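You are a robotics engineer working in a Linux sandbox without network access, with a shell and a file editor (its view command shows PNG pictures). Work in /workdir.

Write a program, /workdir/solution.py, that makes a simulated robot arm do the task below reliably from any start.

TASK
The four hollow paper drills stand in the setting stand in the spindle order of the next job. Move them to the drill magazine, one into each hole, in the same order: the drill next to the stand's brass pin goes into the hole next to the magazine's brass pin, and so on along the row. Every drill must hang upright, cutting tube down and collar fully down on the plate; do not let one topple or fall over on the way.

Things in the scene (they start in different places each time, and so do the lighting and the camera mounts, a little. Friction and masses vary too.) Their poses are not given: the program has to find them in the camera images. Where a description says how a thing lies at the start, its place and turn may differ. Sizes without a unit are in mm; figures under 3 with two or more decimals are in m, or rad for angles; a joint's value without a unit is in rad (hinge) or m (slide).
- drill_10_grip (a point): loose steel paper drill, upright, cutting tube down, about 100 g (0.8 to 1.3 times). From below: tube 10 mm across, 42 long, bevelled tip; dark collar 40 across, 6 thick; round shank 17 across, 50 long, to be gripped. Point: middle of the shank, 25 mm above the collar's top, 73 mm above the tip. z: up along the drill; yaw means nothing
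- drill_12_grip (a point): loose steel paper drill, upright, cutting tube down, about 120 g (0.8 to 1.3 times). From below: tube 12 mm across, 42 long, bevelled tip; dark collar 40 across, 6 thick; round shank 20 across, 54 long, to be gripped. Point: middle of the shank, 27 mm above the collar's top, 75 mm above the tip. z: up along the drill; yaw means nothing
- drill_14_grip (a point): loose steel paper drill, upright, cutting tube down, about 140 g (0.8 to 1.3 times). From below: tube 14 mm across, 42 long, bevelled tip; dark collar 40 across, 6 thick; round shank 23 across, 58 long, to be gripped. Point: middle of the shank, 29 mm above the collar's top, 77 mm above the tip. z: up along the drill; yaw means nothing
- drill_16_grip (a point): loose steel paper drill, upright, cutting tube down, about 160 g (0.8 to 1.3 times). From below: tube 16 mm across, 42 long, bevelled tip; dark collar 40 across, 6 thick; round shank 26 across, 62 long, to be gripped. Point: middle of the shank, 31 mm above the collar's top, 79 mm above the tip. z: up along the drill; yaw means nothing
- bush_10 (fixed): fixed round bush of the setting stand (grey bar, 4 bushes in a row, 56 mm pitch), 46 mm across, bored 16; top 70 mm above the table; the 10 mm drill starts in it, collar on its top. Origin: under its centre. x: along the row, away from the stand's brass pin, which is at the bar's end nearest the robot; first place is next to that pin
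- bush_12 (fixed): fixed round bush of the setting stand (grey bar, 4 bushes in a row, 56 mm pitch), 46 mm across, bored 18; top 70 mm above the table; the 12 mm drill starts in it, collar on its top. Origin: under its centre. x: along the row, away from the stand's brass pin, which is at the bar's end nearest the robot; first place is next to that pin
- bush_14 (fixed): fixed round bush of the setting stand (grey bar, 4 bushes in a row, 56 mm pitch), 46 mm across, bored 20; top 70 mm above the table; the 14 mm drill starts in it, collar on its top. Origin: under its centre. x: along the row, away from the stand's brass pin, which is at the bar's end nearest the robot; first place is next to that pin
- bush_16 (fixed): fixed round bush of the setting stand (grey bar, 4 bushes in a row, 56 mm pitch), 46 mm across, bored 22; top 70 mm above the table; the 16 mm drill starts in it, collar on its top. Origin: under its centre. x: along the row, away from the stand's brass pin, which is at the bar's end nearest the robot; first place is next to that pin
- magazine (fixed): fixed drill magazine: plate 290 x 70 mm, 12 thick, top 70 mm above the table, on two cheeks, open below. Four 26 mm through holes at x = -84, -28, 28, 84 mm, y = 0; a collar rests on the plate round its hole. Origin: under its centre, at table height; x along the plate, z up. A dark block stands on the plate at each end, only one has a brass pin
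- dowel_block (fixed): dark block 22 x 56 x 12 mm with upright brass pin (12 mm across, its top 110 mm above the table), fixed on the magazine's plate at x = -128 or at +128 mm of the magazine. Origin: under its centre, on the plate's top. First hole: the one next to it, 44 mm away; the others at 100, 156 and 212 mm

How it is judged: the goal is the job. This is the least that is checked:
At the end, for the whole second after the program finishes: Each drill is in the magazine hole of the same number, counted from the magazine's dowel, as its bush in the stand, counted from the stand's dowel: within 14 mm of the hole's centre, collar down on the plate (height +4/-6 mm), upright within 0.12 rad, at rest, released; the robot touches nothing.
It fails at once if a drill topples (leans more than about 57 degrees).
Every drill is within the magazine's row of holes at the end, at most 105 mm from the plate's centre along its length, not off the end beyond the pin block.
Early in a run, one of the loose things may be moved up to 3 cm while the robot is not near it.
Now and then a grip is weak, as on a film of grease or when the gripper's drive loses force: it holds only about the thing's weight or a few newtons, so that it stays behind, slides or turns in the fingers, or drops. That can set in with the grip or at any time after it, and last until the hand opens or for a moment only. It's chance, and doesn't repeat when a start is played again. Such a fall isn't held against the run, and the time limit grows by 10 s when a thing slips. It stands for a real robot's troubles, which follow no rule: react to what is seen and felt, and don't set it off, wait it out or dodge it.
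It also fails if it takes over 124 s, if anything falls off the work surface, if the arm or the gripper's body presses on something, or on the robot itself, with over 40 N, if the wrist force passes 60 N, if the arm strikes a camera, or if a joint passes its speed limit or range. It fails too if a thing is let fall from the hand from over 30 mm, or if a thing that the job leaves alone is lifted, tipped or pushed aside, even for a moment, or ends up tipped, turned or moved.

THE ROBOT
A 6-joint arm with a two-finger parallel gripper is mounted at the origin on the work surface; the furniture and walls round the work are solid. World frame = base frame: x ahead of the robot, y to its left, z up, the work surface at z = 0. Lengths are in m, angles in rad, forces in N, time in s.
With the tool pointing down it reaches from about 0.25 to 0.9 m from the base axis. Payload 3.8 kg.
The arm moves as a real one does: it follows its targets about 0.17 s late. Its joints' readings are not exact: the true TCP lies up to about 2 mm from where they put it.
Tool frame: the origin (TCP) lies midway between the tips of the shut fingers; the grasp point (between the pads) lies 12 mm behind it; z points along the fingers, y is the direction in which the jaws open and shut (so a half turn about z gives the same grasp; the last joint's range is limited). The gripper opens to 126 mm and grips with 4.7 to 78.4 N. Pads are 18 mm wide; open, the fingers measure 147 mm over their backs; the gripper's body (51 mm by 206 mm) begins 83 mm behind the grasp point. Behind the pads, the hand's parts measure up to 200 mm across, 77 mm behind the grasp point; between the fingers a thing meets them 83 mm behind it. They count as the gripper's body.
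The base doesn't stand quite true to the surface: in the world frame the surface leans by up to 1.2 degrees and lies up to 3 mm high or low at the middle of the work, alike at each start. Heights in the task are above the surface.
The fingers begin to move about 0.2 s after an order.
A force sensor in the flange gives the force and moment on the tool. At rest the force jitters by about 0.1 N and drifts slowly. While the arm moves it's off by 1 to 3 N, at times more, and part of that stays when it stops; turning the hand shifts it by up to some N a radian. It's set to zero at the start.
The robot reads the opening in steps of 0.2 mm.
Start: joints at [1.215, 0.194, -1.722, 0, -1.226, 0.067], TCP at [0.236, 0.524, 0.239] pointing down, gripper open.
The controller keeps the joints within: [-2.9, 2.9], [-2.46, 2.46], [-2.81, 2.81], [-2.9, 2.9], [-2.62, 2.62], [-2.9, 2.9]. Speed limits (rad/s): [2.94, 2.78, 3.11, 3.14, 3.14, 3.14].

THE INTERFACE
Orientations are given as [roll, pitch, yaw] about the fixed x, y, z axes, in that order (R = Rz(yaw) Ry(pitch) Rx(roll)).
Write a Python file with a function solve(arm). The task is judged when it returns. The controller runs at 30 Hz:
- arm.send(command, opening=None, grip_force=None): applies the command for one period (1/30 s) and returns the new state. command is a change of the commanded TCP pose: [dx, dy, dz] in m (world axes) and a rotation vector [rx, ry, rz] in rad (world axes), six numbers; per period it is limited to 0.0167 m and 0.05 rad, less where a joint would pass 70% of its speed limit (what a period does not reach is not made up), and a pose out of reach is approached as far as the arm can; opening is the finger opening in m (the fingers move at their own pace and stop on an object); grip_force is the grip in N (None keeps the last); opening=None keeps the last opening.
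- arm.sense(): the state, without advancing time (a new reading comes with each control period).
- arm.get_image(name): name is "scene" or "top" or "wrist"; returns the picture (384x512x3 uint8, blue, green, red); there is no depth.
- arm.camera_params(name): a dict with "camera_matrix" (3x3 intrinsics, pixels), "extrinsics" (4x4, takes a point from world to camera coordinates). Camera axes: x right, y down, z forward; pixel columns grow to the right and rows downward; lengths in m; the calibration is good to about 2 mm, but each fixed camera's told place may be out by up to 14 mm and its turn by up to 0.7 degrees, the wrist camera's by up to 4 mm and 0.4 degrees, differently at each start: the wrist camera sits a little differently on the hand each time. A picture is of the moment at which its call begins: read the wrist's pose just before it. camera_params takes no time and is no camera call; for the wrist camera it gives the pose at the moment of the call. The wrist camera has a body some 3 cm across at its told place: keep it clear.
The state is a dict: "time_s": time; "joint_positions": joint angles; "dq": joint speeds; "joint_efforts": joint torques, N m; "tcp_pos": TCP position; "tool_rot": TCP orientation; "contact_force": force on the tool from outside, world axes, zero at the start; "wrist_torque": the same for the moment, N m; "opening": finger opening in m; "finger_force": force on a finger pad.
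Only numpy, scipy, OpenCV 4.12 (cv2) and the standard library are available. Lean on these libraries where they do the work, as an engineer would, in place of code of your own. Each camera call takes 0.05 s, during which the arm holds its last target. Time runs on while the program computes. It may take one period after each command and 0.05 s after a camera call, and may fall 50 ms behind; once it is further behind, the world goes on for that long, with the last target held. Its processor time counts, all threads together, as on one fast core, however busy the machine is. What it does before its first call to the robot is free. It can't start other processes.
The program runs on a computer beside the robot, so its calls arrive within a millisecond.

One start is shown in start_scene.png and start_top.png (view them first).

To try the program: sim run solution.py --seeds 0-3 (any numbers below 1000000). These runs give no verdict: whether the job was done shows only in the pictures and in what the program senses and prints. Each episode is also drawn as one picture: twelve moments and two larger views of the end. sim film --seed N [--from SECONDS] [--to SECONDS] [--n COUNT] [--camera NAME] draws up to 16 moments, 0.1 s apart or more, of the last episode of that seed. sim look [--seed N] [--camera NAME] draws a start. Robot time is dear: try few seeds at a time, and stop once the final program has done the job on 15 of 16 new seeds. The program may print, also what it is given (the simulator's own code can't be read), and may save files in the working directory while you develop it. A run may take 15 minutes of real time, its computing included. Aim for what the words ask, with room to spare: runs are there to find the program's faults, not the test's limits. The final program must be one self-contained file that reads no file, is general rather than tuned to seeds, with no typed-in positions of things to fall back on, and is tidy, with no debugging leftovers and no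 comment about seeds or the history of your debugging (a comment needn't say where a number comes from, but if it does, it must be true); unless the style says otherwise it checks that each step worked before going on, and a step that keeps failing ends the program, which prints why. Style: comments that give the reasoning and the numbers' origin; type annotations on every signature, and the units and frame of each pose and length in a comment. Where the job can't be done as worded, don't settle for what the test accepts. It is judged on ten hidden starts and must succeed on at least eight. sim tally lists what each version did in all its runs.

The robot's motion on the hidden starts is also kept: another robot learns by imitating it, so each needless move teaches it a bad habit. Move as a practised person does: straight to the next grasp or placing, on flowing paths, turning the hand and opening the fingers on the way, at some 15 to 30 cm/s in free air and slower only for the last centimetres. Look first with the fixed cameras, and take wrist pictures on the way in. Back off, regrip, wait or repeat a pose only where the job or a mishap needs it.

View /workdir/start_scene.png

View /workdir/start_top.png

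```bash
cd /workdir; ls -la; sim --help; sim run --help; sim look --help; sim film --help; nproc; python3 -c "import cv2,scipy,numpy;print(cv2.__version__,scipy.__version__,numpy.__version__)"
```

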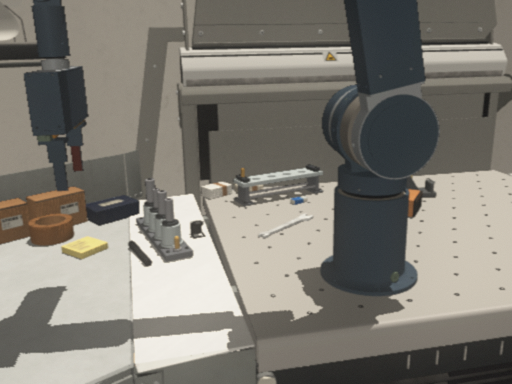

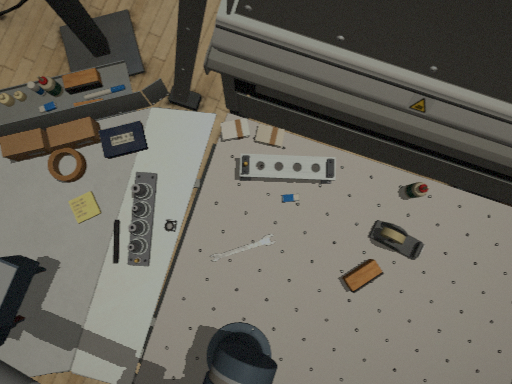

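```text
total 564
drwxr-xr-x  3 agent agent   4096 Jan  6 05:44 .
drwxr-xr-x 23 root  root    4096 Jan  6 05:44 ..
drwxr-xr-x  2 agent agent   4096 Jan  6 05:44 pics
-rw-r--r--  1 agent agent 252022 Jan  1  1970 start_scene.png
-rw-r--r--  1 agent agent 311084 Jan  1  1970 start_top.png
usage: sim [-h] {run,look,film,tally} ...

positional arguments:
  {run,look,film,tally}

options:
  -h, --help            show this help message and exit
usage: sim run [-h] [--seeds SEEDS] [--film] program

positional arguments:
  program

options:
  -h, --help     show this help message and exit
  --seeds SEEDS
  --film
usage: sim look [-h] [--seed SEED] [--camera CAMERA]

options:
  -h, --help       show this help message and exit
  --seed SEED
  --camera CAMERA
usage: sim film [-h] [--seed SEED] [--from START] [--to STOP] [--n N]
                [--camera CAMERA]

options:
  -h, --help       show this help message and exit
  --seed SEED
  --from START
  --to STOP
  --n N
  --camera CAMERA
4
4.12.0 1.16.1 2.3.5
```

```bash
cd /workdir; for s in 0 1 2 3; do sim look --seed $s --camera top; done; sim look --seed 1 --camera wrist; sim look --seed 1; ls pics; sim tally
```

```text
picture: /workdir/pics/look_1.png
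picture: /workdir/pics/look_2.png
picture: /workdir/pics/look_3.png
picture: /workdir/pics/look_4.png
picture: /workdir/pics/look_5.png
picture: /workdir/pics/look_6.png
look_1.png
look_2.png
look_3.png
look_4.png
look_5.png
look_6.png
no runs yet
```

```bash
cd /workdir; python3 -c "
import cv2,numpy as np
I=[cv2.imread(f'pics/look_{i}.png') for i in range(1,7)]
print([i.shape for i in I])
cv2.imwrite('m.png',np.vstack([np.hstack(I[:3]),np.hstack(I[3:])]))"
```

View /workdir/m.png

```text
[(384, 512, 3), (384, 512, 3), (384, 512, 3), (384, 512, 3), (384, 512, 3), (384, 512, 3)]
```

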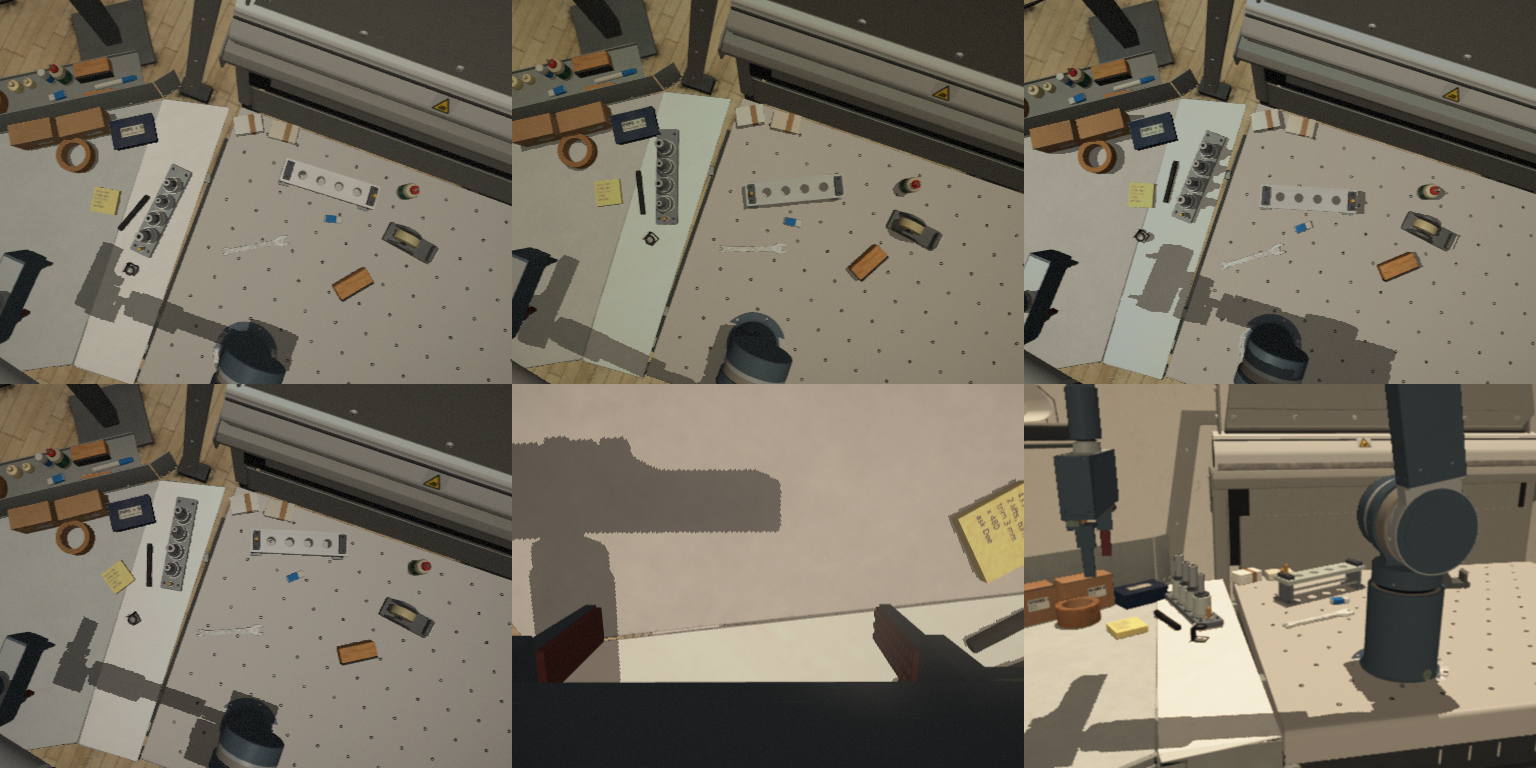

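```bash
cd /workdir; mkdir -p data; cat > probe0.py <<'E'
import numpy as np, pickle, os, time
def solve(arm):
    d={'state':arm.sense()}
    for n in ('top','scene','wrist'):
        d[n]=(arm.camera_params(n),arm.get_image(n))
    d['top2']=arm.get_image('top')
    k=len([f for f in os.listdir('data') if f.startswith('s_')])
    name='data/s_%d.pkl'%(int(abs(np.array(d['top'][0]['extrinsics'])[0,3])*1e8)%1000000)
    pickle.dump(d,open(name,'wb'))
    np.set_printoptions(precision=4,suppress=True)
    print(name)
    print(d['state'])
    for n in ('top','scene','wrist'):
        print(n,np.array(d[n][0]['camera_matrix']),np.linalg.inv(d[n][0]['extrinsics']),sep='\n')
E
sim run probe0.py --seeds 0-1; ls data pics
```

```text
seed 0: ran (1.5 s)
  peaks (forces smoothed over 0.04 s; joint_speed as a share of its limit): {'wrist_N': 0.03, 'joint_speed': 0.0}
  printed:
    data/s_148350.pkl
    {'time_s': 0.0, 'joint_positions': array([ 1.2152,  0.1942, -1.7238,  0.0001, -1.2257,  0.0671]), 'dq': array([ 0.0007, -0.0005, -0.0013, -0.0005, -0.0024, -0.    ]), 'joint_efforts': array([ -0.7071, -34.1297,  23.467 ,  -0.953 ,  -0.0011,   0.0055]), 'tcp_pos': array([0.2356, 0.5237, 0.2374]), 'tool_rot': array([3.1415, 0.0021, 1.148 ]), 'contact_force': array([0., 0., 0.]), 'wrist_torque': array([-0.    , -0.0004,  0.0003]), 'finger_force': 0.0, 'opening': 0.126084}
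    top
    [[453.4265   0.     250.0692]
     [  0.     453.4265 190.4372]
     [  0.       0.       1.    ]]
    [[-0.003  -0.9989  0.0465  0.4382]
     [-1.      0.0033  0.0054 -0.0207]
     [-0.0056 -0.0464 -0.9989  1.4065]
     [ 0.      0.      0.      1.    ]]
    scene
    [[498.8875   0.     256.2356]
     [  0.     498.8875 184.5379]
     [  0.       0.       1.    ]]
    [[-0.5354 -0.2299  0.8127 -0.6857]
     [-0.8442  0.1743 -0.5068  0.6587]
     [-0.0251 -0.9575 -0.2874  0.4853]
     [ 0.      0.      0.      1.    ]]
    wrist
    [[402.9224   0.     255.4701]
     [  0.     402.9224 183.078 ]
     [  0.       0.       1.    ]]
    [[ 0.9121 -0.3996 -0.0915  0.273 ]
     [-0.4099 -0.8888 -0.2047  0.58  ]
     [ 0.0005  0.2242 -0.9745  0.4171]
     [ 0.      0.      0.      1.    ]]
seed 1: ran (1.5 s)
  peaks (forces smoothed over 0.04 s; joint_speed as a share of its limit): {'wrist_N': 0.03, 'joint_speed': 0.0}
  printed:
    data/s_213129.pkl
    {'time_s': 0.0, 'joint_positions': array([ 1.2152,  0.1942, -1.7238,  0.0001, -1.2257,  0.0672]), 'dq': array([-0.0004,  0.0003, -0.0011,  0.0001,  0.0007,  0.0013]), 'joint_efforts': array([ -0.7042, -34.1477,  23.4738,  -0.9509,   0.014 ,   0.0128]), 'tcp_pos': array([0.2356, 0.5236, 0.2374]), 'tool_rot': array([3.1415, 0.0021, 1.148 ]), 'contact_force': array([0., 0., 0.]), 'wrist_torque': array([0.005 , 0.0033, 0.0019]), 'finger_force': 0.0, 'opening': 0.126084}
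    top
    [[453.4265   0.     250.0692]
     [  0.     453.4265 190.4372]
     [  0.       0.       1.    ]]
    [[-0.0191 -0.9996  0.0226  0.4279]
     [-0.9998  0.0192  0.0053 -0.0283]
     [-0.0057 -0.0225 -0.9997  1.3958]
     [ 0.      0.      0.      1.    ]]
    scene
    [[498.8875   0.     256.2356]
     [  0.     498.8875 184.5379]
     [  0.       0.       1.    ]]
    [[-0.5094 -0.2422  0.8257 -0.6661]
     [-0.8605  0.1485 -0.4873  0.6795]
     [-0.0046 -0.9588 -0.284   0.4801]
     [ 0.      0.      0.      1.    ]]
    wrist
    [[402.9224   0.     255.4701]
     [  0.     402.9224 183.078 ]
     [  0.       0.       1.    ]]
    [[ 0.9121 -0.3996 -0.0915  0.273 ]
     [-0.4099 -0.8888 -0.2047  0.58  ]
     [ 0.0005  0.2242 -0.9745  0.4171]
     [ 0.      0.      0.      1.    ]]
2 run
data:
s_148350.pkl
s_213129.pkl

pics:
look_1.png
look_2.png
look_3.png
look_4.png
look_5.png
look_6.png
```

```bash
cd /workdir; ls -la . data pics; python3 -c "
import cv2,numpy as np,pickle,glob
rows=[]
for f in sorted(glob.glob('data/s_*')):
    d=pickle.load(open(f,'rb'))
    rows.append(cv2.resize(d['top'][1][100:280,100:400],None,fx=4,fy=4,interpolation=cv2.INTER_CUBIC))
cv2.imwrite('m.png',np.vstack(rows))
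from scipy.spatial.transform import Rotation as R
s=d['state'];T=np.eye(4);T[:3,:3]=R.from_euler('xyz',s['tool_rot']).as_matrix();T[:3,3]=s['tcp_pos']
np.set_printoptions(precision=4,suppress=True)
print(np.linalg.inv(T)@np.linalg.inv(d['wrist'][0]['extrinsics']))
print(d['top'][0].keys(), np.std(d['top'][1].astype(float)-d['top2']))
"
```

View /workdir/m.png

```text
.:
total 2308
drwxr-xr-x  4 agent agent    4096 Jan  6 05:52 .
drwxr-xr-x 23 root  root     4096 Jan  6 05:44 ..
drwxr-xr-x  2 agent agent    4096 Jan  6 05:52 data
-rw-r--r--  1 agent agent 1776691 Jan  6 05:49 m.png
drwxr-xr-x  2 agent agent    4096 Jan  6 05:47 pics
-rw-r--r--  1 agent agent     622 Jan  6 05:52 probe0.py
-rw-r--r--  1 agent agent  252022 Jan  1  1970 start_scene.png
-rw-r--r--  1 agent agent  311084 Jan  1  1970 start_top.png

data:
total 4624
drwxr-xr-x 2 agent agent    4096 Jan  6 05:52 .
drwxr-xr-x 4 agent agent    4096 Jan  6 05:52 ..
-rw-r--r-- 1 agent agent 2361136 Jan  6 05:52 s_148350.pkl
-rw-r--r-- 1 agent agent 2361136 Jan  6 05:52 s_213129.pkl

pics:
total 1704
drwxr-xr-x 2 agent agent   4096 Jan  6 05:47 .
drwxr-xr-x 4 agent agent   4096 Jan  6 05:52 ..
-rw-r--r-- 1 agent agent 307438 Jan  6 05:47 look_1.png
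-rw-r--r-- 1 agent agent 307702 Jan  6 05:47 look_2.png
-rw-r--r-- 1 agent agent 310152 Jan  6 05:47 look_3.png
-rw-r--r-- 1 agent agent 308533 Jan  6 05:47 look_4.png
-rw-r--r-- 1 agent agent 235616 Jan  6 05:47 look_5.png
-rw-r--r-- 1 agent agent 253498 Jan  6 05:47 look_6.png
[[ 0.0004 -0.975  -0.2221  0.0663]
 [ 1.      0.0003  0.0005  0.011 ]
 [-0.0004 -0.2221  0.975  -0.1799]
 [ 0.      0.      0.      1.    ]]
dict_keys(['camera_matrix', 'extrinsics']) 2.8191608756571314
```

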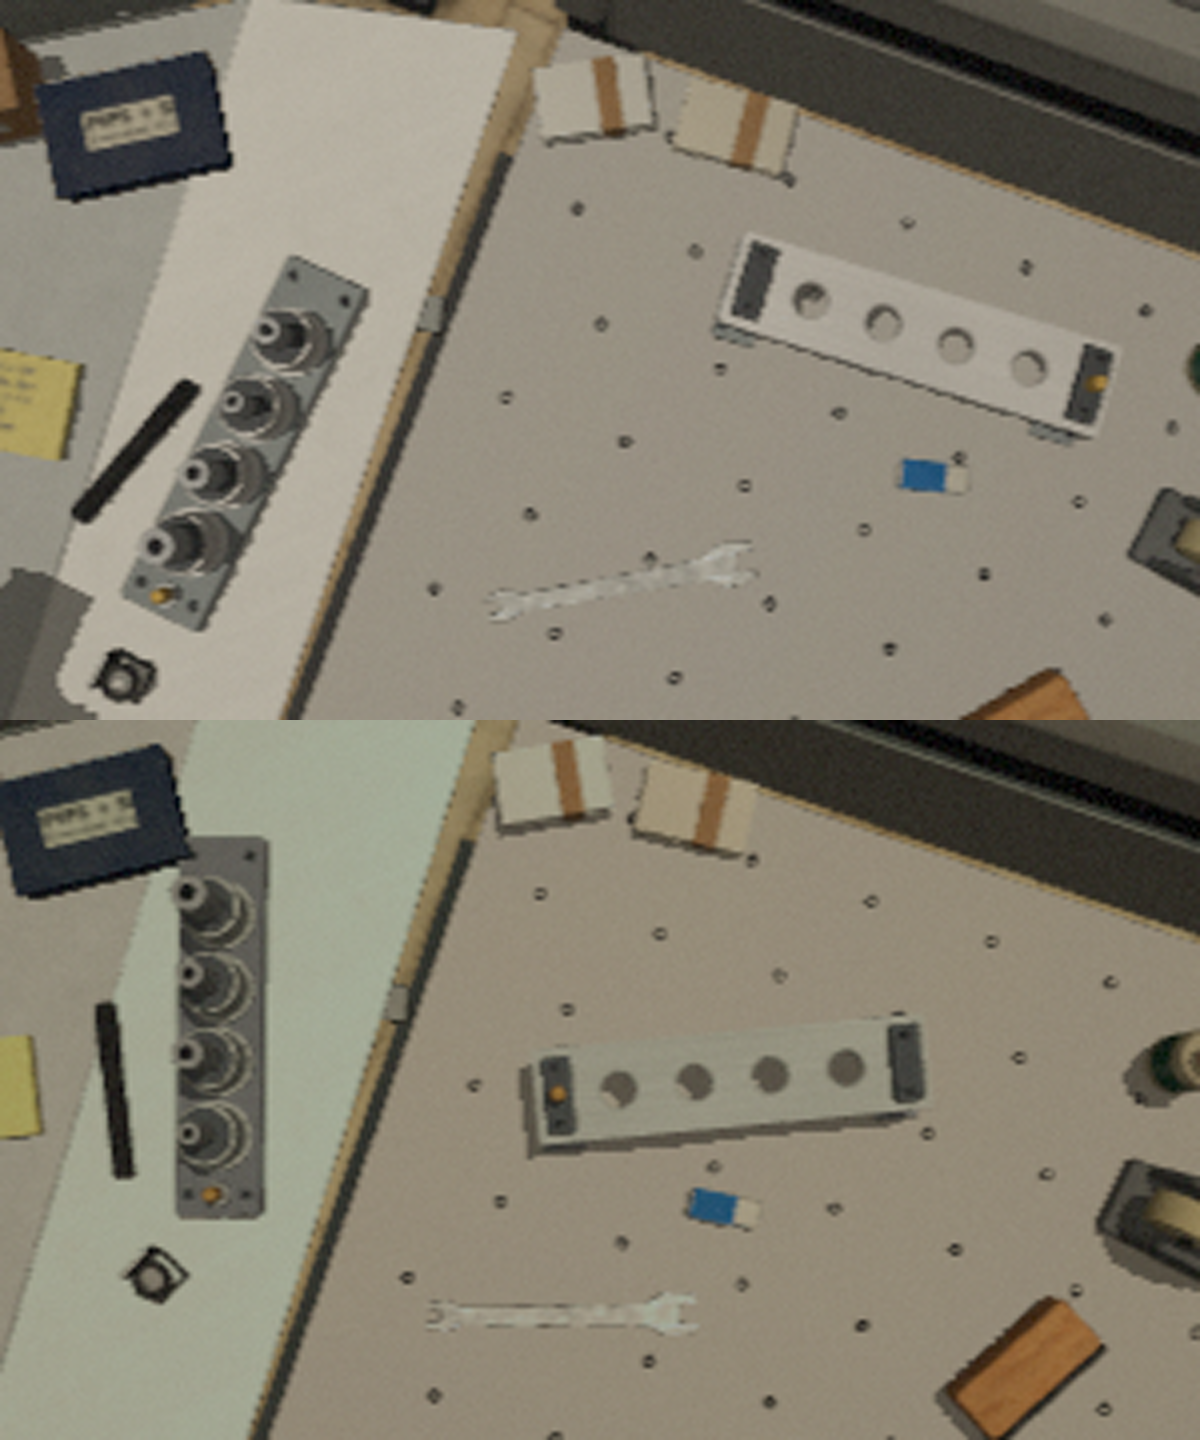

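```bash
cd /workdir; mkdir -p tops; for s in $(seq 0 23); do p=$(sim look --seed $s --camera top | awk '{print $2}'); mv $p tops/t$s.png; done; python3 -c "
import cv2,numpy as np
I=[cv2.resize(cv2.imread(f'tops/t{i}.png')[90:290,90:410],None,fx=1.5,fy=1.5,interpolation=cv2.INTER_CUBIC) for i in range(4,24)]
cv2.imwrite('m.png',np.vstack([np.hstack(I[i:i+4]) for i in range(0,20,4)]))
import pickle
d=pickle.load(open('data/s_148350.pkl','rb'));e=pickle.load(open('data/s_213129.pkl','rb'))
cv2.imwrite('m2.png',cv2.resize(np.vstack([np.hstack([d['scene'][1],e['scene'][1]]),np.hstack([d['wrist'][1],e['wrist'][1]])]),None,fx=2,fy=2,interpolation=cv2.INTER_CUBIC))
"
```

View /workdir/m.png

View /workdir/m2.png

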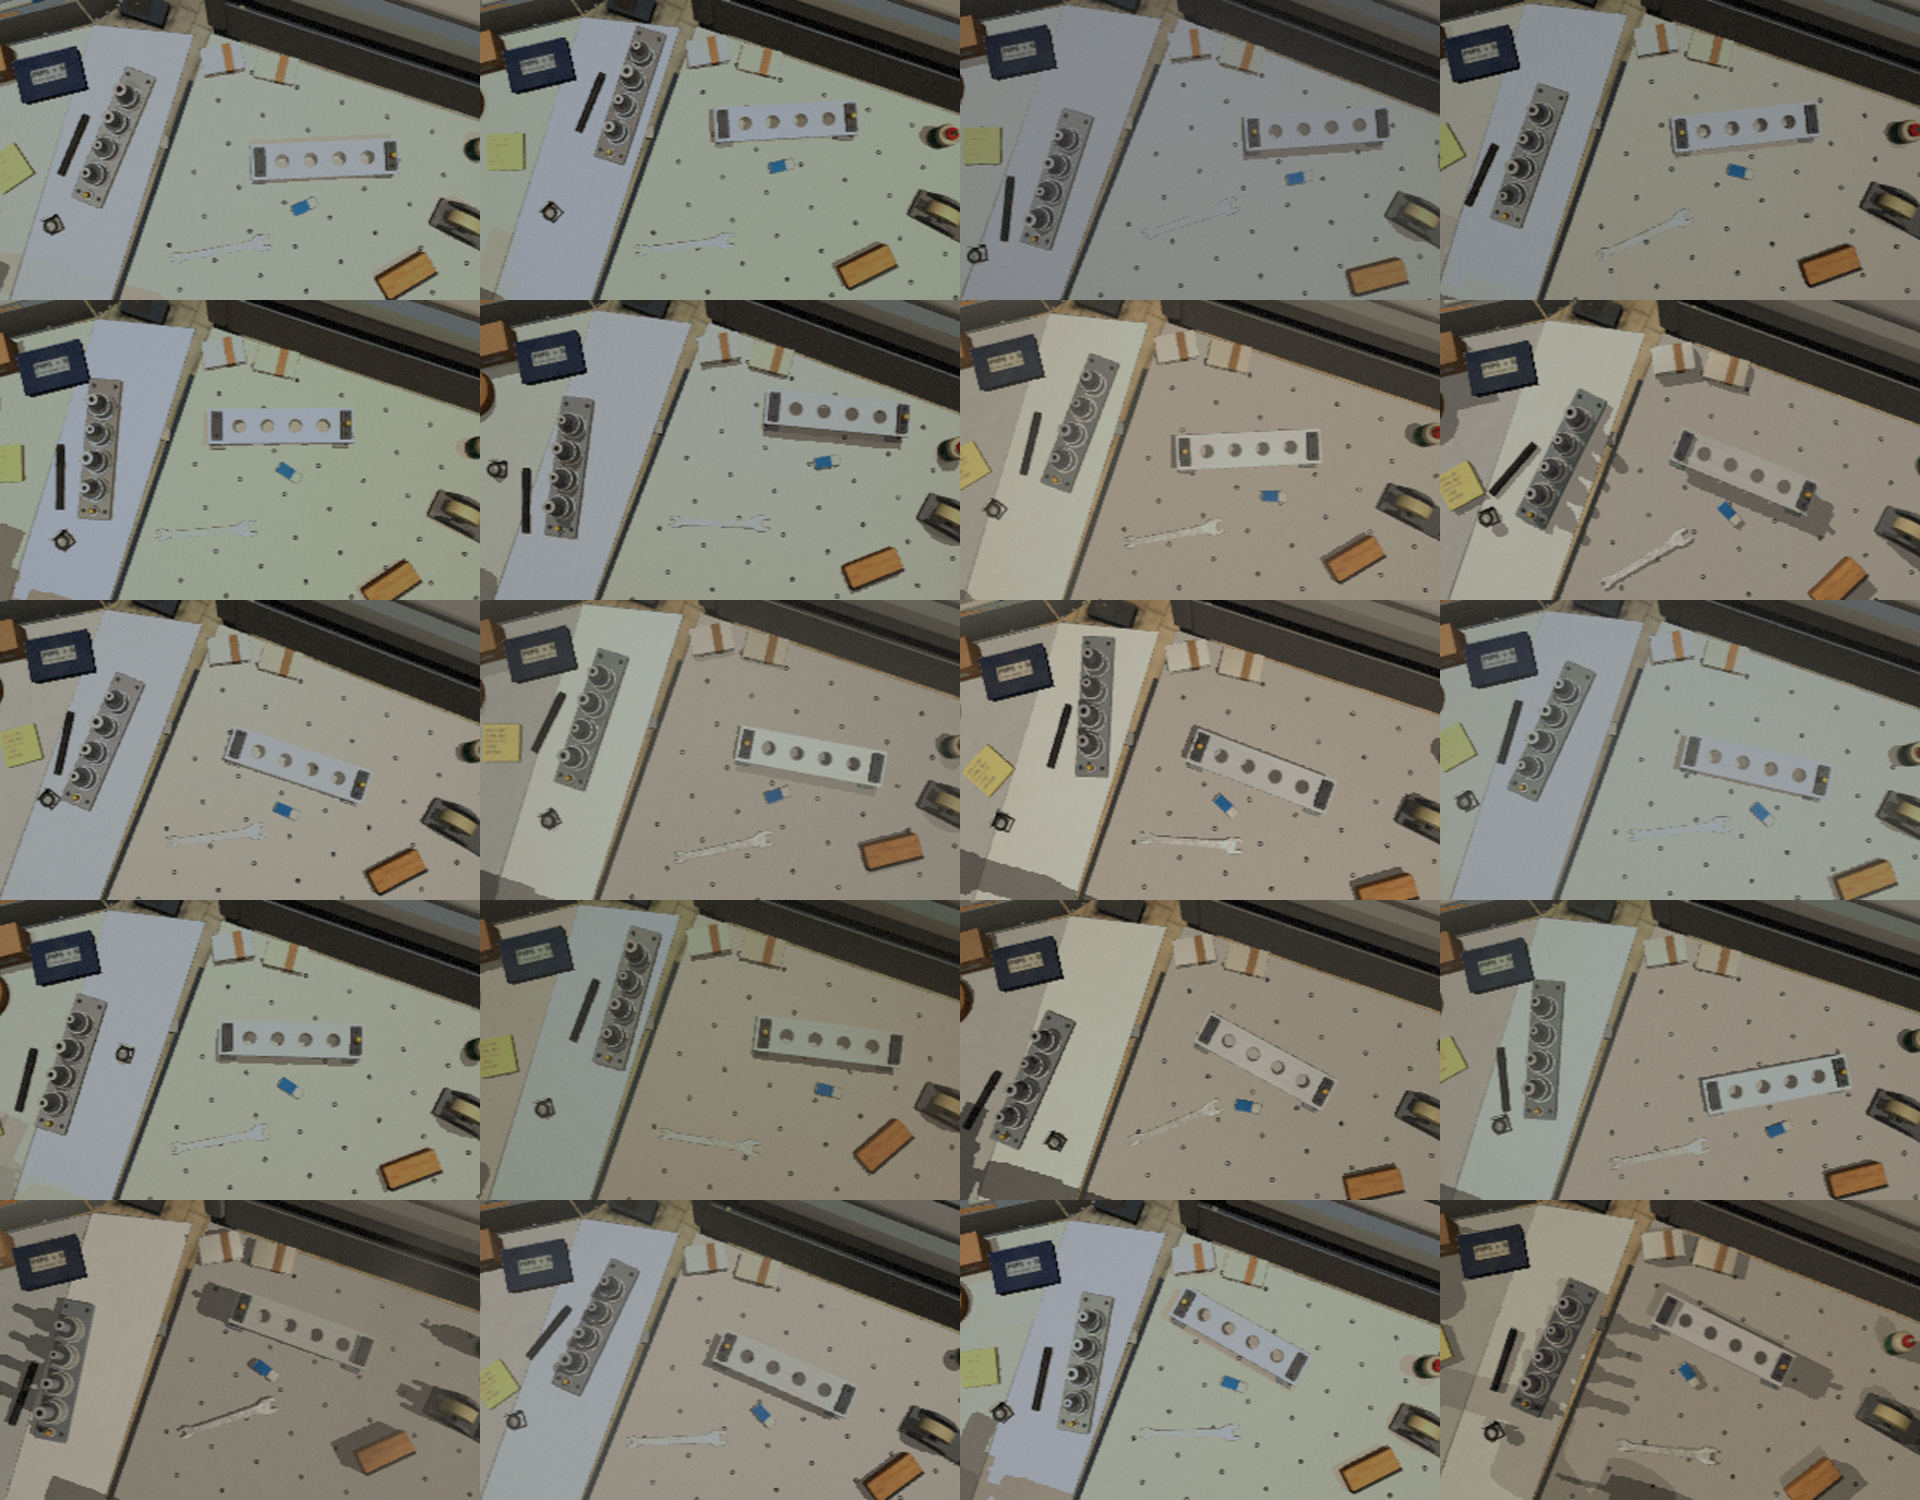

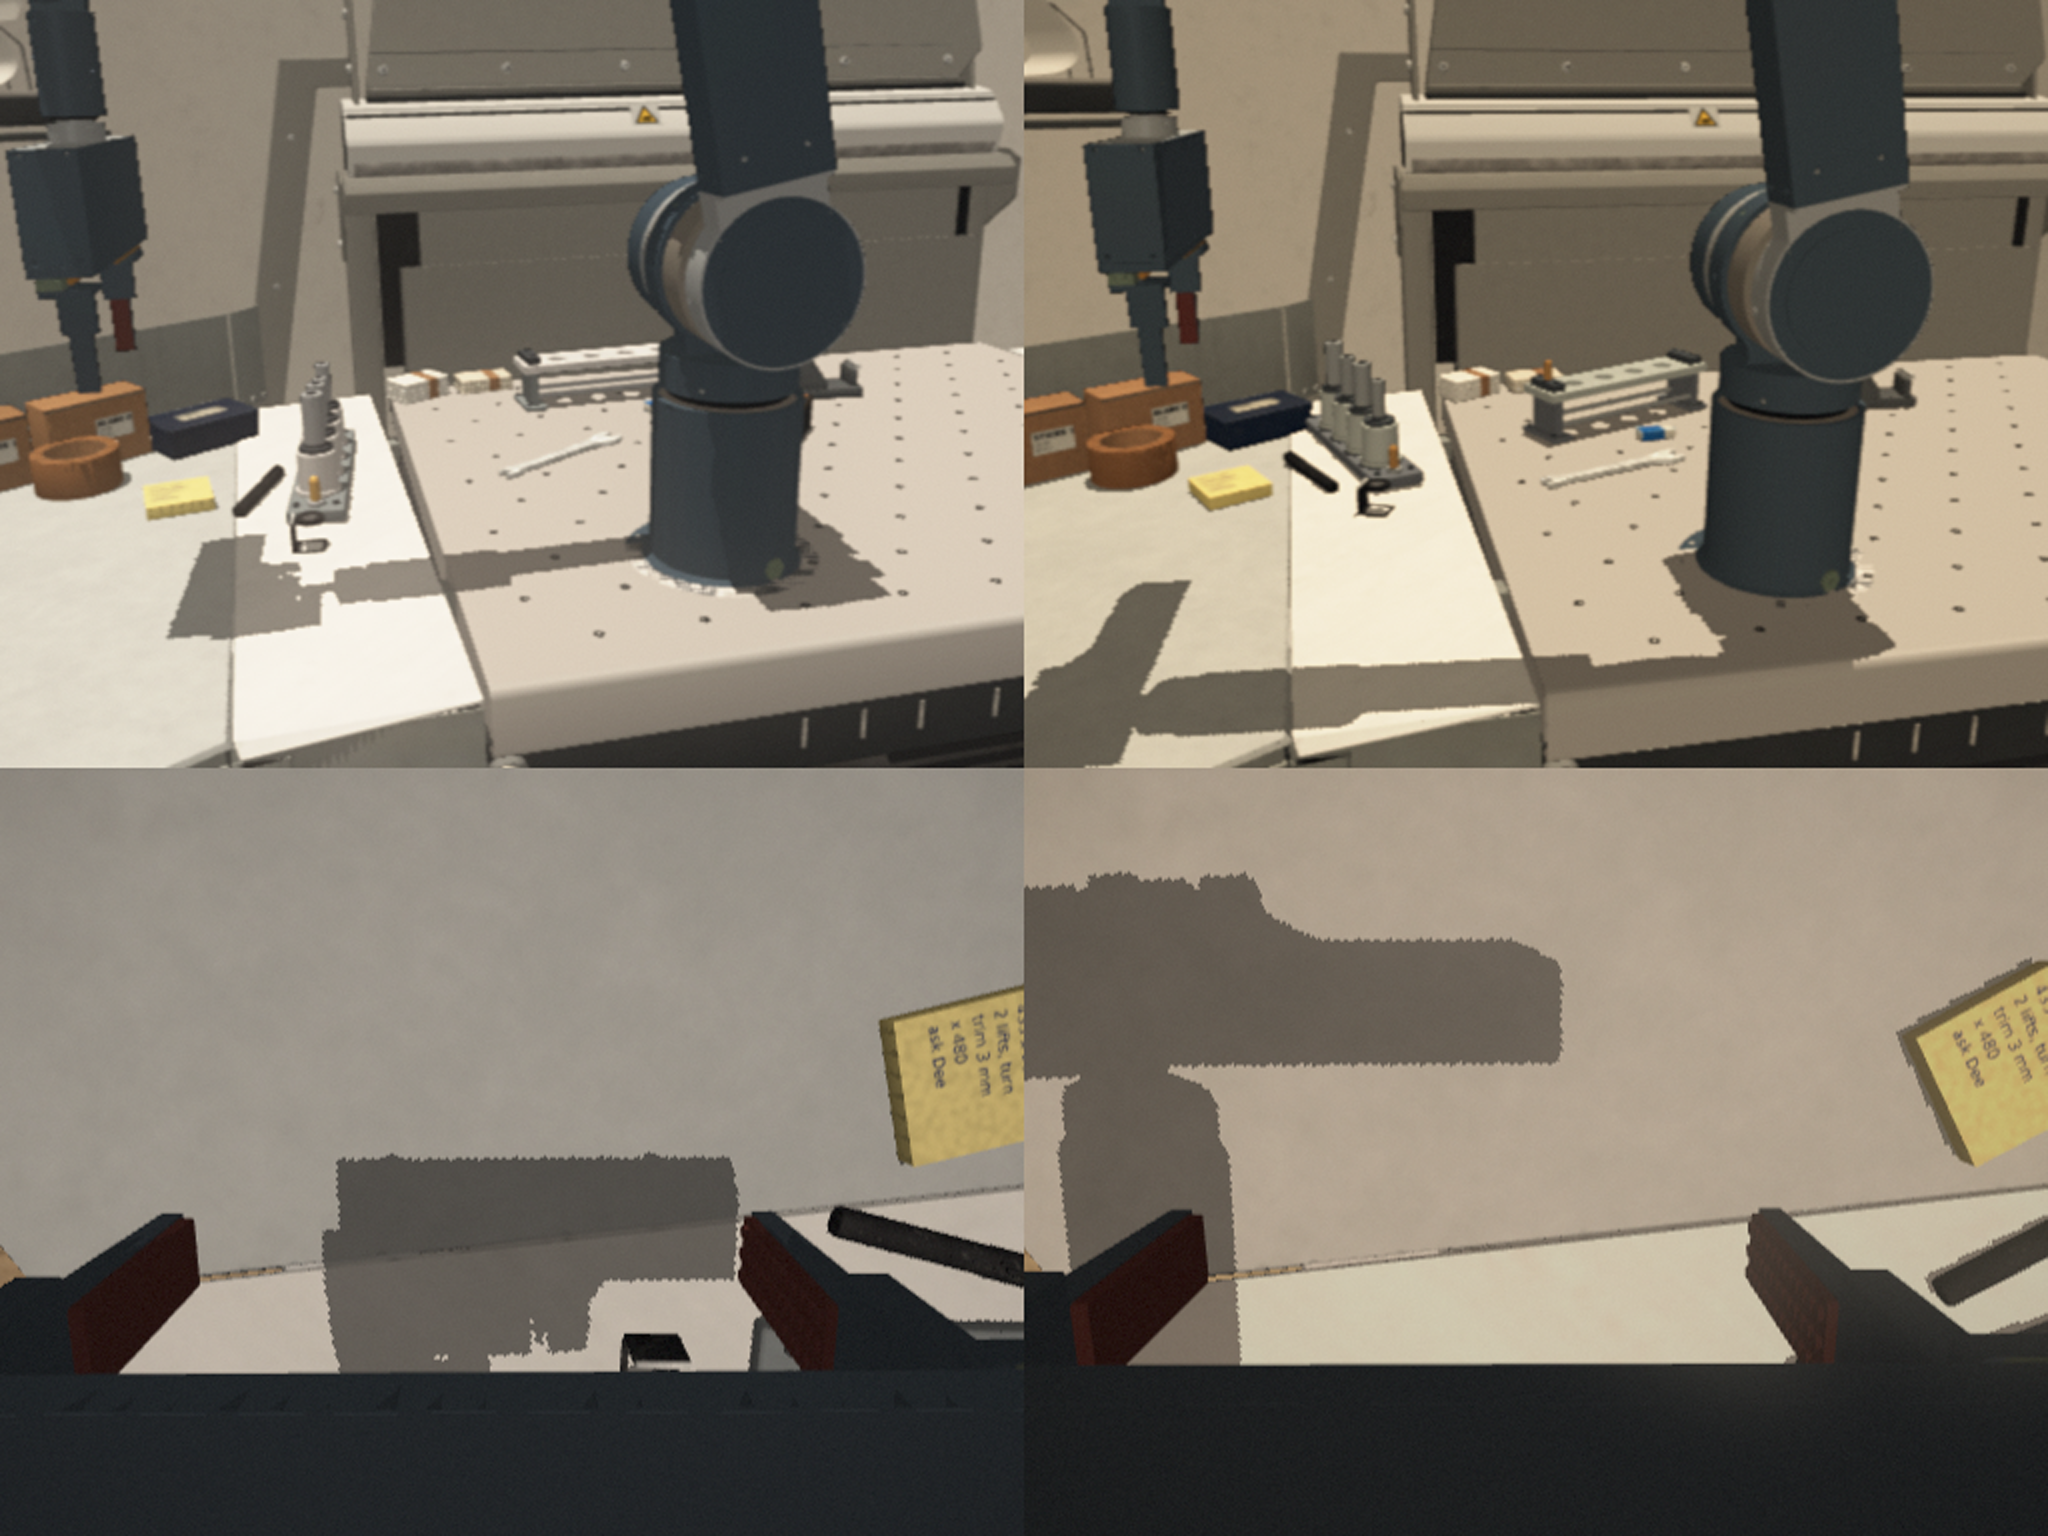

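```bash
cd /workdir; for s in $(seq 24 59); do p=$(sim look --seed $s --camera top | awk '{print $2}'); mv $p tops/t$s.png; done
cat > topdet.py <<'E'
import numpy as np, cv2
from scipy import ndimage
ROW=np.array([-.084,-.028,.028,.084])
def project(K,E,P):
    c=P@E[:3,:3].T+E[:3,3]
    return c[...,:2]/c[...,2:]*K[[0,1],[0,1]]+K[:2,2]
def on_plane(K,E,uv,z):
    T=np.linalg.inv(E); uv=np.asarray(uv,float)
    d=np.concatenate([(uv-K[:2,2])/K[[0,1],[0,1]],np.ones_like(uv[...,:1])],-1)@T[:3,:3].T
    return T[:3,3]+d*(z-T[2,3])/d[...,2:]
def sample(img,uv):
    return ndimage.map_coordinates(img,[uv[...,1],uv[...,0]],order=1,mode='nearest')
def mag_pairs():
    p=[]
    for e in (-1,1):
        for y in (-.02,-.012,.012,.02):
            p+= [[(e*.123,y,.082),(e*.108,y,.07)]]
        for s in (-1,1):
            p+= [[(e*.128,s*.022,.082),(e*.128,s*.033,.07)],[(e*.134,s*.014,.082),(e*.143,s*.014,.07)]]
    for x in ROW:
        for a in np.arange(6)*np.pi/3:
            c,s=np.cos(a),np.sin(a)
            p+=[[(x+.01*c,.01*s,.07),(x+.018*c,.018*s,.07)]]
    return np.array(p)
def stand_pairs():
    p=[]
    for s in (-1,1):
        for x in np.linspace(-.135,.135,10):
            p+=[[(x,s*.029,.012),(x,s*.041,0)]]
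        for y in (-.025,-.012,.012,.025):
            p+=[[(s*.14,y,.012),(s*.152,y,0)]]
    for x in ROW:
        for a in np.arange(6)*np.pi/3:
            c,s=np.cos(a),np.sin(a)
            p+=[[(x+.016*c,.016*s,.076),(x+.022*c,.022*s,.07)]]
    return np.array(p)
def score(K,E,L,pairs,poses):
    c,s=np.cos(poses[:,2])[:,None,None],np.sin(poses[:,2])[:,None,None]
    x,y,z=pairs[...,0],pairs[...,1],pairs[...,2]
    P=np.stack([poses[:,0,None,None]+c*x-s*y,poses[:,1,None,None]+s*x+c*y,z+0*c],-1)
    v=sample(L,project(K,E,P))
    return np.tanh((v[...,1]-v[...,0])/.15).mean(1)
def find(K,E,img):
    f=img.astype(np.float32)+5
    L=np.log(f.mean(2)); br=np.log(f[...,2]/f[...,0])
    dog=cv2.GaussianBlur(br,(0,0),1.2)
    dog=cv2.morphologyEx(dog,cv2.MORPH_TOPHAT,np.ones((9,9),np.uint8))
    v,u=np.nonzero((dog==cv2.dilate(dog,np.ones((7,7),np.uint8)))&(dog>.2))
    uv=np.c_[u,v]; r=np.hypot(*on_plane(K,E,uv,.07)[:,:2].T); uv=uv[(r>.2)&(r<.9)]
    out=[]
    for pairs,zp in ((stand_pairs(),.035),(mag_pairs(),.105)):
        pins=on_plane(K,E,uv,zp)[:,:2]
        yaw=np.radians(np.arange(0,360,2.5))
        cen=pins[:,None]+.128*np.c_[np.cos(yaw),np.sin(yaw)]
        poses=np.c_[cen.reshape(-1,2),np.tile(yaw,len(pins))]
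        sc=score(K,E,L,pairs,poses).reshape(len(pins),-1)
        g=np.stack(np.meshgrid(*[np.linspace(-1,1,5)]*3),-1).reshape(-1,3)*[.004,.004,.025]
        res=[]
        for i in np.argsort(-sc.max(1))[:4]:
            q=poses[i*len(yaw)+sc[i].argmax()]+g; s=score(K,E,L,pairs,q); res.append((s.max(),q[s.argmax()],dog[uv[i,1],uv[i,0]],sc[i].max()))
        res.sort(key=lambda r:-r[0])
        out.append((res[0][1],res[0][0],res[1][0],res[0][2],res[0][3],len(uv)))
    return out
if __name__=='__main__':
    import pickle,time
    np.set_printoptions(precision=3,suppress=True,linewidth=200)
    p=pickle.load(open('data/s_213129.pkl','rb'))['top'][0];K=np.array(p['camera_matrix']);E=np.array(p['extrinsics'])
    for s in range(60):
        t=time.time();o=find(K,E,cv2.imread(f'tops/t{s}.png'))
        print(s,*[np.r_[x[0],x[1:]] for x in o],round(time.time()-t,2))
E
python3 topdet.py
```

```text
0 [ 0.406  0.253  5.828  0.951  0.424  0.616  0.931 45.   ] [ 0.476 -0.252  1.253  0.929  0.5    0.66   0.694 45.   ] 0.2
1 [ 0.509  0.269  6.252  0.977  0.585  0.655  0.948 47.   ] [ 0.462 -0.119  4.775  0.986  0.475  0.651  0.974 47.   ] 0.15
2 [ 0.51   0.209  5.865  0.878  0.759  0.595  0.832 48.   ] [ 0.435 -0.119  1.496  0.995  0.649  0.683  0.792 48.   ] 0.16
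3 [ 0.56   0.196  6.084  0.984  0.562  0.603  0.847 62.   ] [ 0.55  -0.166  4.644  0.894  0.504  0.643  0.84  62.   ] 0.21
4 [ 0.495  0.238  5.847  0.9    0.568  0.625  0.849 63.   ] [ 0.439 -0.184  1.589  0.883  0.493  0.72   0.731 63.   ] 0.21
5 [ 0.044  0.856  1.552  0.813  0.783  0.237  0.653 64.   ] [ 0.515 -0.149  1.602  0.848  0.602  0.679  0.658 64.   ] 0.21
6 [ 0.414  0.273  5.953  0.866  0.525  0.508  0.759 41.   ] [ 0.501 -0.25   4.756  0.974  0.481  0.471  0.932 41.   ] 0.15
7 [ 0.457  0.289  5.922  0.934  0.537  0.609  0.852 63.   ] [ 0.504 -0.152  4.812  0.961  0.629  0.662  0.954 63.   ] 0.21
8 [ 0.471  0.265  6.183  0.899  0.522  0.588  0.843 65.   ] [ 0.508 -0.1    1.558  0.909  0.583  0.749  0.668 65.   ] 0.2
9 [ 0.435  0.289  6.14   0.953  0.559  0.648  0.912 45.   ] [ 0.529 -0.247  1.452  0.914  0.518  0.761  0.539 45.   ] 0.15
10 [ 0.524  0.224  5.878  0.929  0.503  0.468  0.873 46.   ] [ 0.46  -0.116  4.731  0.954  0.478  0.464  0.869 46.   ] 0.16
11 [ 0.454  0.224  5.803  0.919  0.5    0.666  0.828 61.   ] [ 0.417 -0.143  1.166  0.995  0.558  0.699  0.994 61.   ] 0.2
12 [ 0.487  0.261  5.847  0.867  0.462  0.615  0.764 47.   ] [ 0.428 -0.131  1.247  0.83   0.525  0.655  0.587 47.   ] 0.15
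13 [ 0.532  0.245  5.934  0.969  0.44   0.481  0.963 32.   ] [ 0.446 -0.197  4.519  0.992  0.509  0.5    0.982 32.   ] 0.11
14 [ 0.559  0.191  6.208  0.989  0.596  0.627  0.977 55.   ] [ 0.416 -0.141  4.345  0.996  0.507  0.666  0.976 55.   ] 0.18
15 [ 0.508  0.243  5.822  0.901  0.349  0.43   0.842 32.   ] [ 0.427 -0.17   1.34   0.958  0.485  0.438  0.939 32.   ] 0.11
16 [ 0.443  0.326  5.965  0.867  0.579  0.593  0.756 48.   ] [ 0.482 -0.12   1.527  0.967  0.464  0.668  0.778 48.   ] 0.15
17 [ 0.573  0.168  5.965  0.947  0.509  0.411  0.84  40.   ] [ 0.476 -0.232  4.569  0.985  0.483  0.478  0.946 40.   ] 0.14
18 [ 0.413  0.323  5.834  0.959  0.531  0.689  0.93  56.   ] [ 0.437 -0.149  1.047  0.94   0.545  0.662  0.618 56.   ] 0.17
19 [ 0.469  0.256  6.183  0.927  0.518  0.452  0.814 43.   ] [ 0.39  -0.205  1.758  0.884  0.584  0.699  0.72  43.   ] 0.14
20 [ 0.427  0.336  6.078  0.724  0.488  0.68   0.711 46.   ] [ 0.497 -0.144  4.351  0.923  0.506  0.675  0.849 46.   ] 0.16
21 [ 0.517  0.235  5.822  0.82   0.573  0.417  0.7   45.   ] [ 0.413 -0.147  4.276  0.995  0.471  0.442  0.98  45.   ] 0.15
22 [ 0.442  0.213  6.084  0.853  0.554  0.563  0.745 60.   ] [ 0.488 -0.098  4.176  0.959  0.523  0.599  0.752 60.   ] 0.2
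23 [ 0.477  0.238  5.834  0.874  0.451  0.646  0.841 69.   ] [ 0.478 -0.104  1.091  0.993  0.567  0.722  0.814 69.   ] 0.21
24 [ 0.498  0.208  6.021  0.891  0.797  0.553  0.8   69.   ] [ 0.446 -0.128  4.363  0.985  0.533  0.545  0.985 69.   ] 0.21
25 [ 0.547  0.196  5.934  0.901  0.37   0.411  0.846 32.   ] [ 0.489 -0.149  1.452  0.967  0.473  0.474  0.763 32.   ] 0.11
26 [ 0.461  0.232  6.127  0.927  0.445  0.517  0.751 46.   ] [ 0.452 -0.161  4.257  0.953  0.522  0.559  0.925 46.   ] 0.16
27 [ 0.539  0.226  5.947  0.879  0.571  0.606  0.699 51.   ] [ 0.456 -0.081  4.843  0.982  0.52   0.618  0.875 51.   ] 0.16
28 [ 0.516  0.275  5.822  0.949  0.487  0.658  0.891 48.   ] [ 0.513 -0.138  1.733  0.999  0.506  0.719  0.934 48.   ] 0.15
29 [ 0.46   0.22   5.922  0.912  0.525  0.627  0.908 49.   ] [ 0.489 -0.206  1.209  0.919  0.497  0.706  0.615 49.   ] 0.16
30 [ 0.468  0.233  6.065  0.819  0.337  0.517  0.809 51.   ] [ 0.47  -0.27   4.781  0.915  0.481  0.559  0.838 51.   ] 0.16
31 [ 0.572  0.226  5.996  0.893  0.644  0.551  0.781 59.   ] [ 0.514 -0.128  1.29   0.991  0.692  0.668  0.755 59.   ] 0.19
32 [ 0.468  0.243  5.953  0.838  0.503  0.62   0.799 56.   ] [ 0.441 -0.113  1.552  0.877  0.527  0.701  0.697 56.   ] 0.18
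33 [ 0.424  0.294  5.922  0.874  0.726  0.686  0.858 50.   ] [ 0.462 -0.113  4.712  0.982  0.49   0.608  0.965 50.   ] 0.16
34 [ 0.471  0.255  6.121  0.91   0.542  0.405  0.86  30.   ] [ 0.475 -0.098  1.471  0.986  0.526  0.459  0.979 30.   ] 0.1
35 [ 0.528  0.223  6.215  0.944  0.477  0.365  0.889 31.   ] [ 0.463 -0.109  1.602  0.95   0.516  0.491  0.928 31.   ] 0.1
36 [ 0.459  0.239  5.978  0.903  0.704  0.495  0.892 43.   ] [ 0.495 -0.128  1.147  0.991  0.511  0.501  0.862 43.   ] 0.14
37 [ 0.412  0.347  6.109  0.89   0.522  0.657  0.858 60.   ] [ 0.467 -0.194  1.296  0.857  0.566  0.749  0.641 60.   ] 0.2
38 [ 0.376  0.264  6.084  0.866  0.48   0.51   0.796 44.   ] [ 0.394 -0.046  4.432  0.942  0.592  0.502  0.937 44.   ] 0.15
39 [ 0.462  0.258  5.978  0.87   0.784  0.652  0.87  57.   ] [ 0.475 -0.163  4.644  0.931  0.504  0.655  0.795 57.   ] 0.18
40 [ 0.541  0.169  5.803  0.933  0.531  0.499  0.888 46.   ] [ 0.475 -0.155  4.276  0.967  0.528  0.515  0.958 46.   ] 0.15
41 [ 0.505  0.211  6.171  0.969  0.671  0.586  0.889 43.   ] [ 0.399 -0.24   4.345  0.949  0.504  0.485  0.932 43.   ] 0.14
42 [ 0.502  0.225  6.09   0.892  0.441  0.415  0.864 33.   ] [ 0.45  -0.158  4.638  0.998  0.513  0.451  0.992 33.   ] 0.12
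43 [ 0.509  0.193  6.171  0.824  0.503  0.543  0.698 52.   ] [ 0.508 -0.109  4.264  0.962  0.462  0.684  0.931 52.   ] 0.16
44 [ 0.467  0.195  6.252  0.797  0.529  0.672  0.744 48.   ] [ 0.531 -0.171  1.29   0.883  0.434  0.704  0.627 48.   ] 0.15
45 [ 0.573  0.185  6.208  0.828  0.656  0.603  0.745 63.   ] [ 0.471 -0.223  1.296  0.983  0.52   0.69   0.801 63.   ] 0.19
46 [ 0.42   0.244  6.084  0.948  0.667  0.654  0.851 61.   ] [ 0.493 -0.095  1.178  0.987  0.617  0.697  0.854 61.   ] 0.19
47 [ 0.506  0.186  5.878  0.923  0.426  0.624  0.828 55.   ] [ 0.399 -0.201  1.733  0.959  0.531  0.685  0.954 55.   ] 0.17
48 [ 0.501  0.205  6.127  0.878  0.532  0.572  0.763 57.   ] [ 0.505 -0.071  1.253  0.993  0.617  0.638  0.826 57.   ] 0.18
49 [ 0.424  0.23   6.053  0.925  0.407  0.511  0.875 42.   ] [ 0.477 -0.195  1.197  0.993  0.542  0.548  0.858 42.   ] 0.14
50 [ 0.511  0.238  6.215  0.92   0.401  0.612  0.748 63.   ] [ 0.432 -0.095  4.744  0.988  0.502  0.611  0.886 63.   ] 0.19
51 [ 0.528  0.207  5.865  0.912  0.43   0.545  0.808 53.   ] [ 0.441 -0.13   1.502  0.963  0.519  0.715  0.879 53.   ] 0.17
52 [ 0.576  0.171  5.816  0.958  0.491  0.576  0.821 46.   ] [ 0.421 -0.168  4.856  0.983  0.592  0.612  0.935 46.   ] 0.16
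53 [ 0.566  0.191  6.196  0.941  0.497  0.612  0.922 62.   ] [ 0.493 -0.126  4.513  0.991  0.524  0.645  0.984 62.   ] 0.2
54 [ 0.43   0.341  6.065  0.877  0.782  0.502  0.877 36.   ] [ 0.399 -0.181  4.769  0.901  0.474  0.438  0.81  36.   ] 0.12
55 [ 0.511  0.228  5.909  0.908  0.655  0.628  0.86  68.   ] [ 0.474 -0.172  4.787  0.984  0.577  0.663  0.951 68.   ] 0.22
56 [ 0.498  0.201  6.127  0.857  0.52   0.624  0.79  45.   ] [ 0.459 -0.129  4.469  0.964  0.445  0.672  0.729 45.   ] 0.15
57 [ 0.379  0.268  5.953  0.93   0.544  0.679  0.919 51.   ] [ 0.456 -0.201  4.289  0.889  0.571  0.679  0.885 51.   ] 0.16
58 [ 0.45   0.313  5.903  0.923  0.375  0.445  0.901 26.   ] [ 0.364 -0.153  1.384  0.993  0.461  0.449  0.791 26.   ] 0.1
59 [ 0.383  0.384  5.99   0.845  0.384  0.621  0.738 36.   ] [ 0.434 -0.177  4.394  0.833  0.72   0.599  0.618 36.   ] 0.12
```

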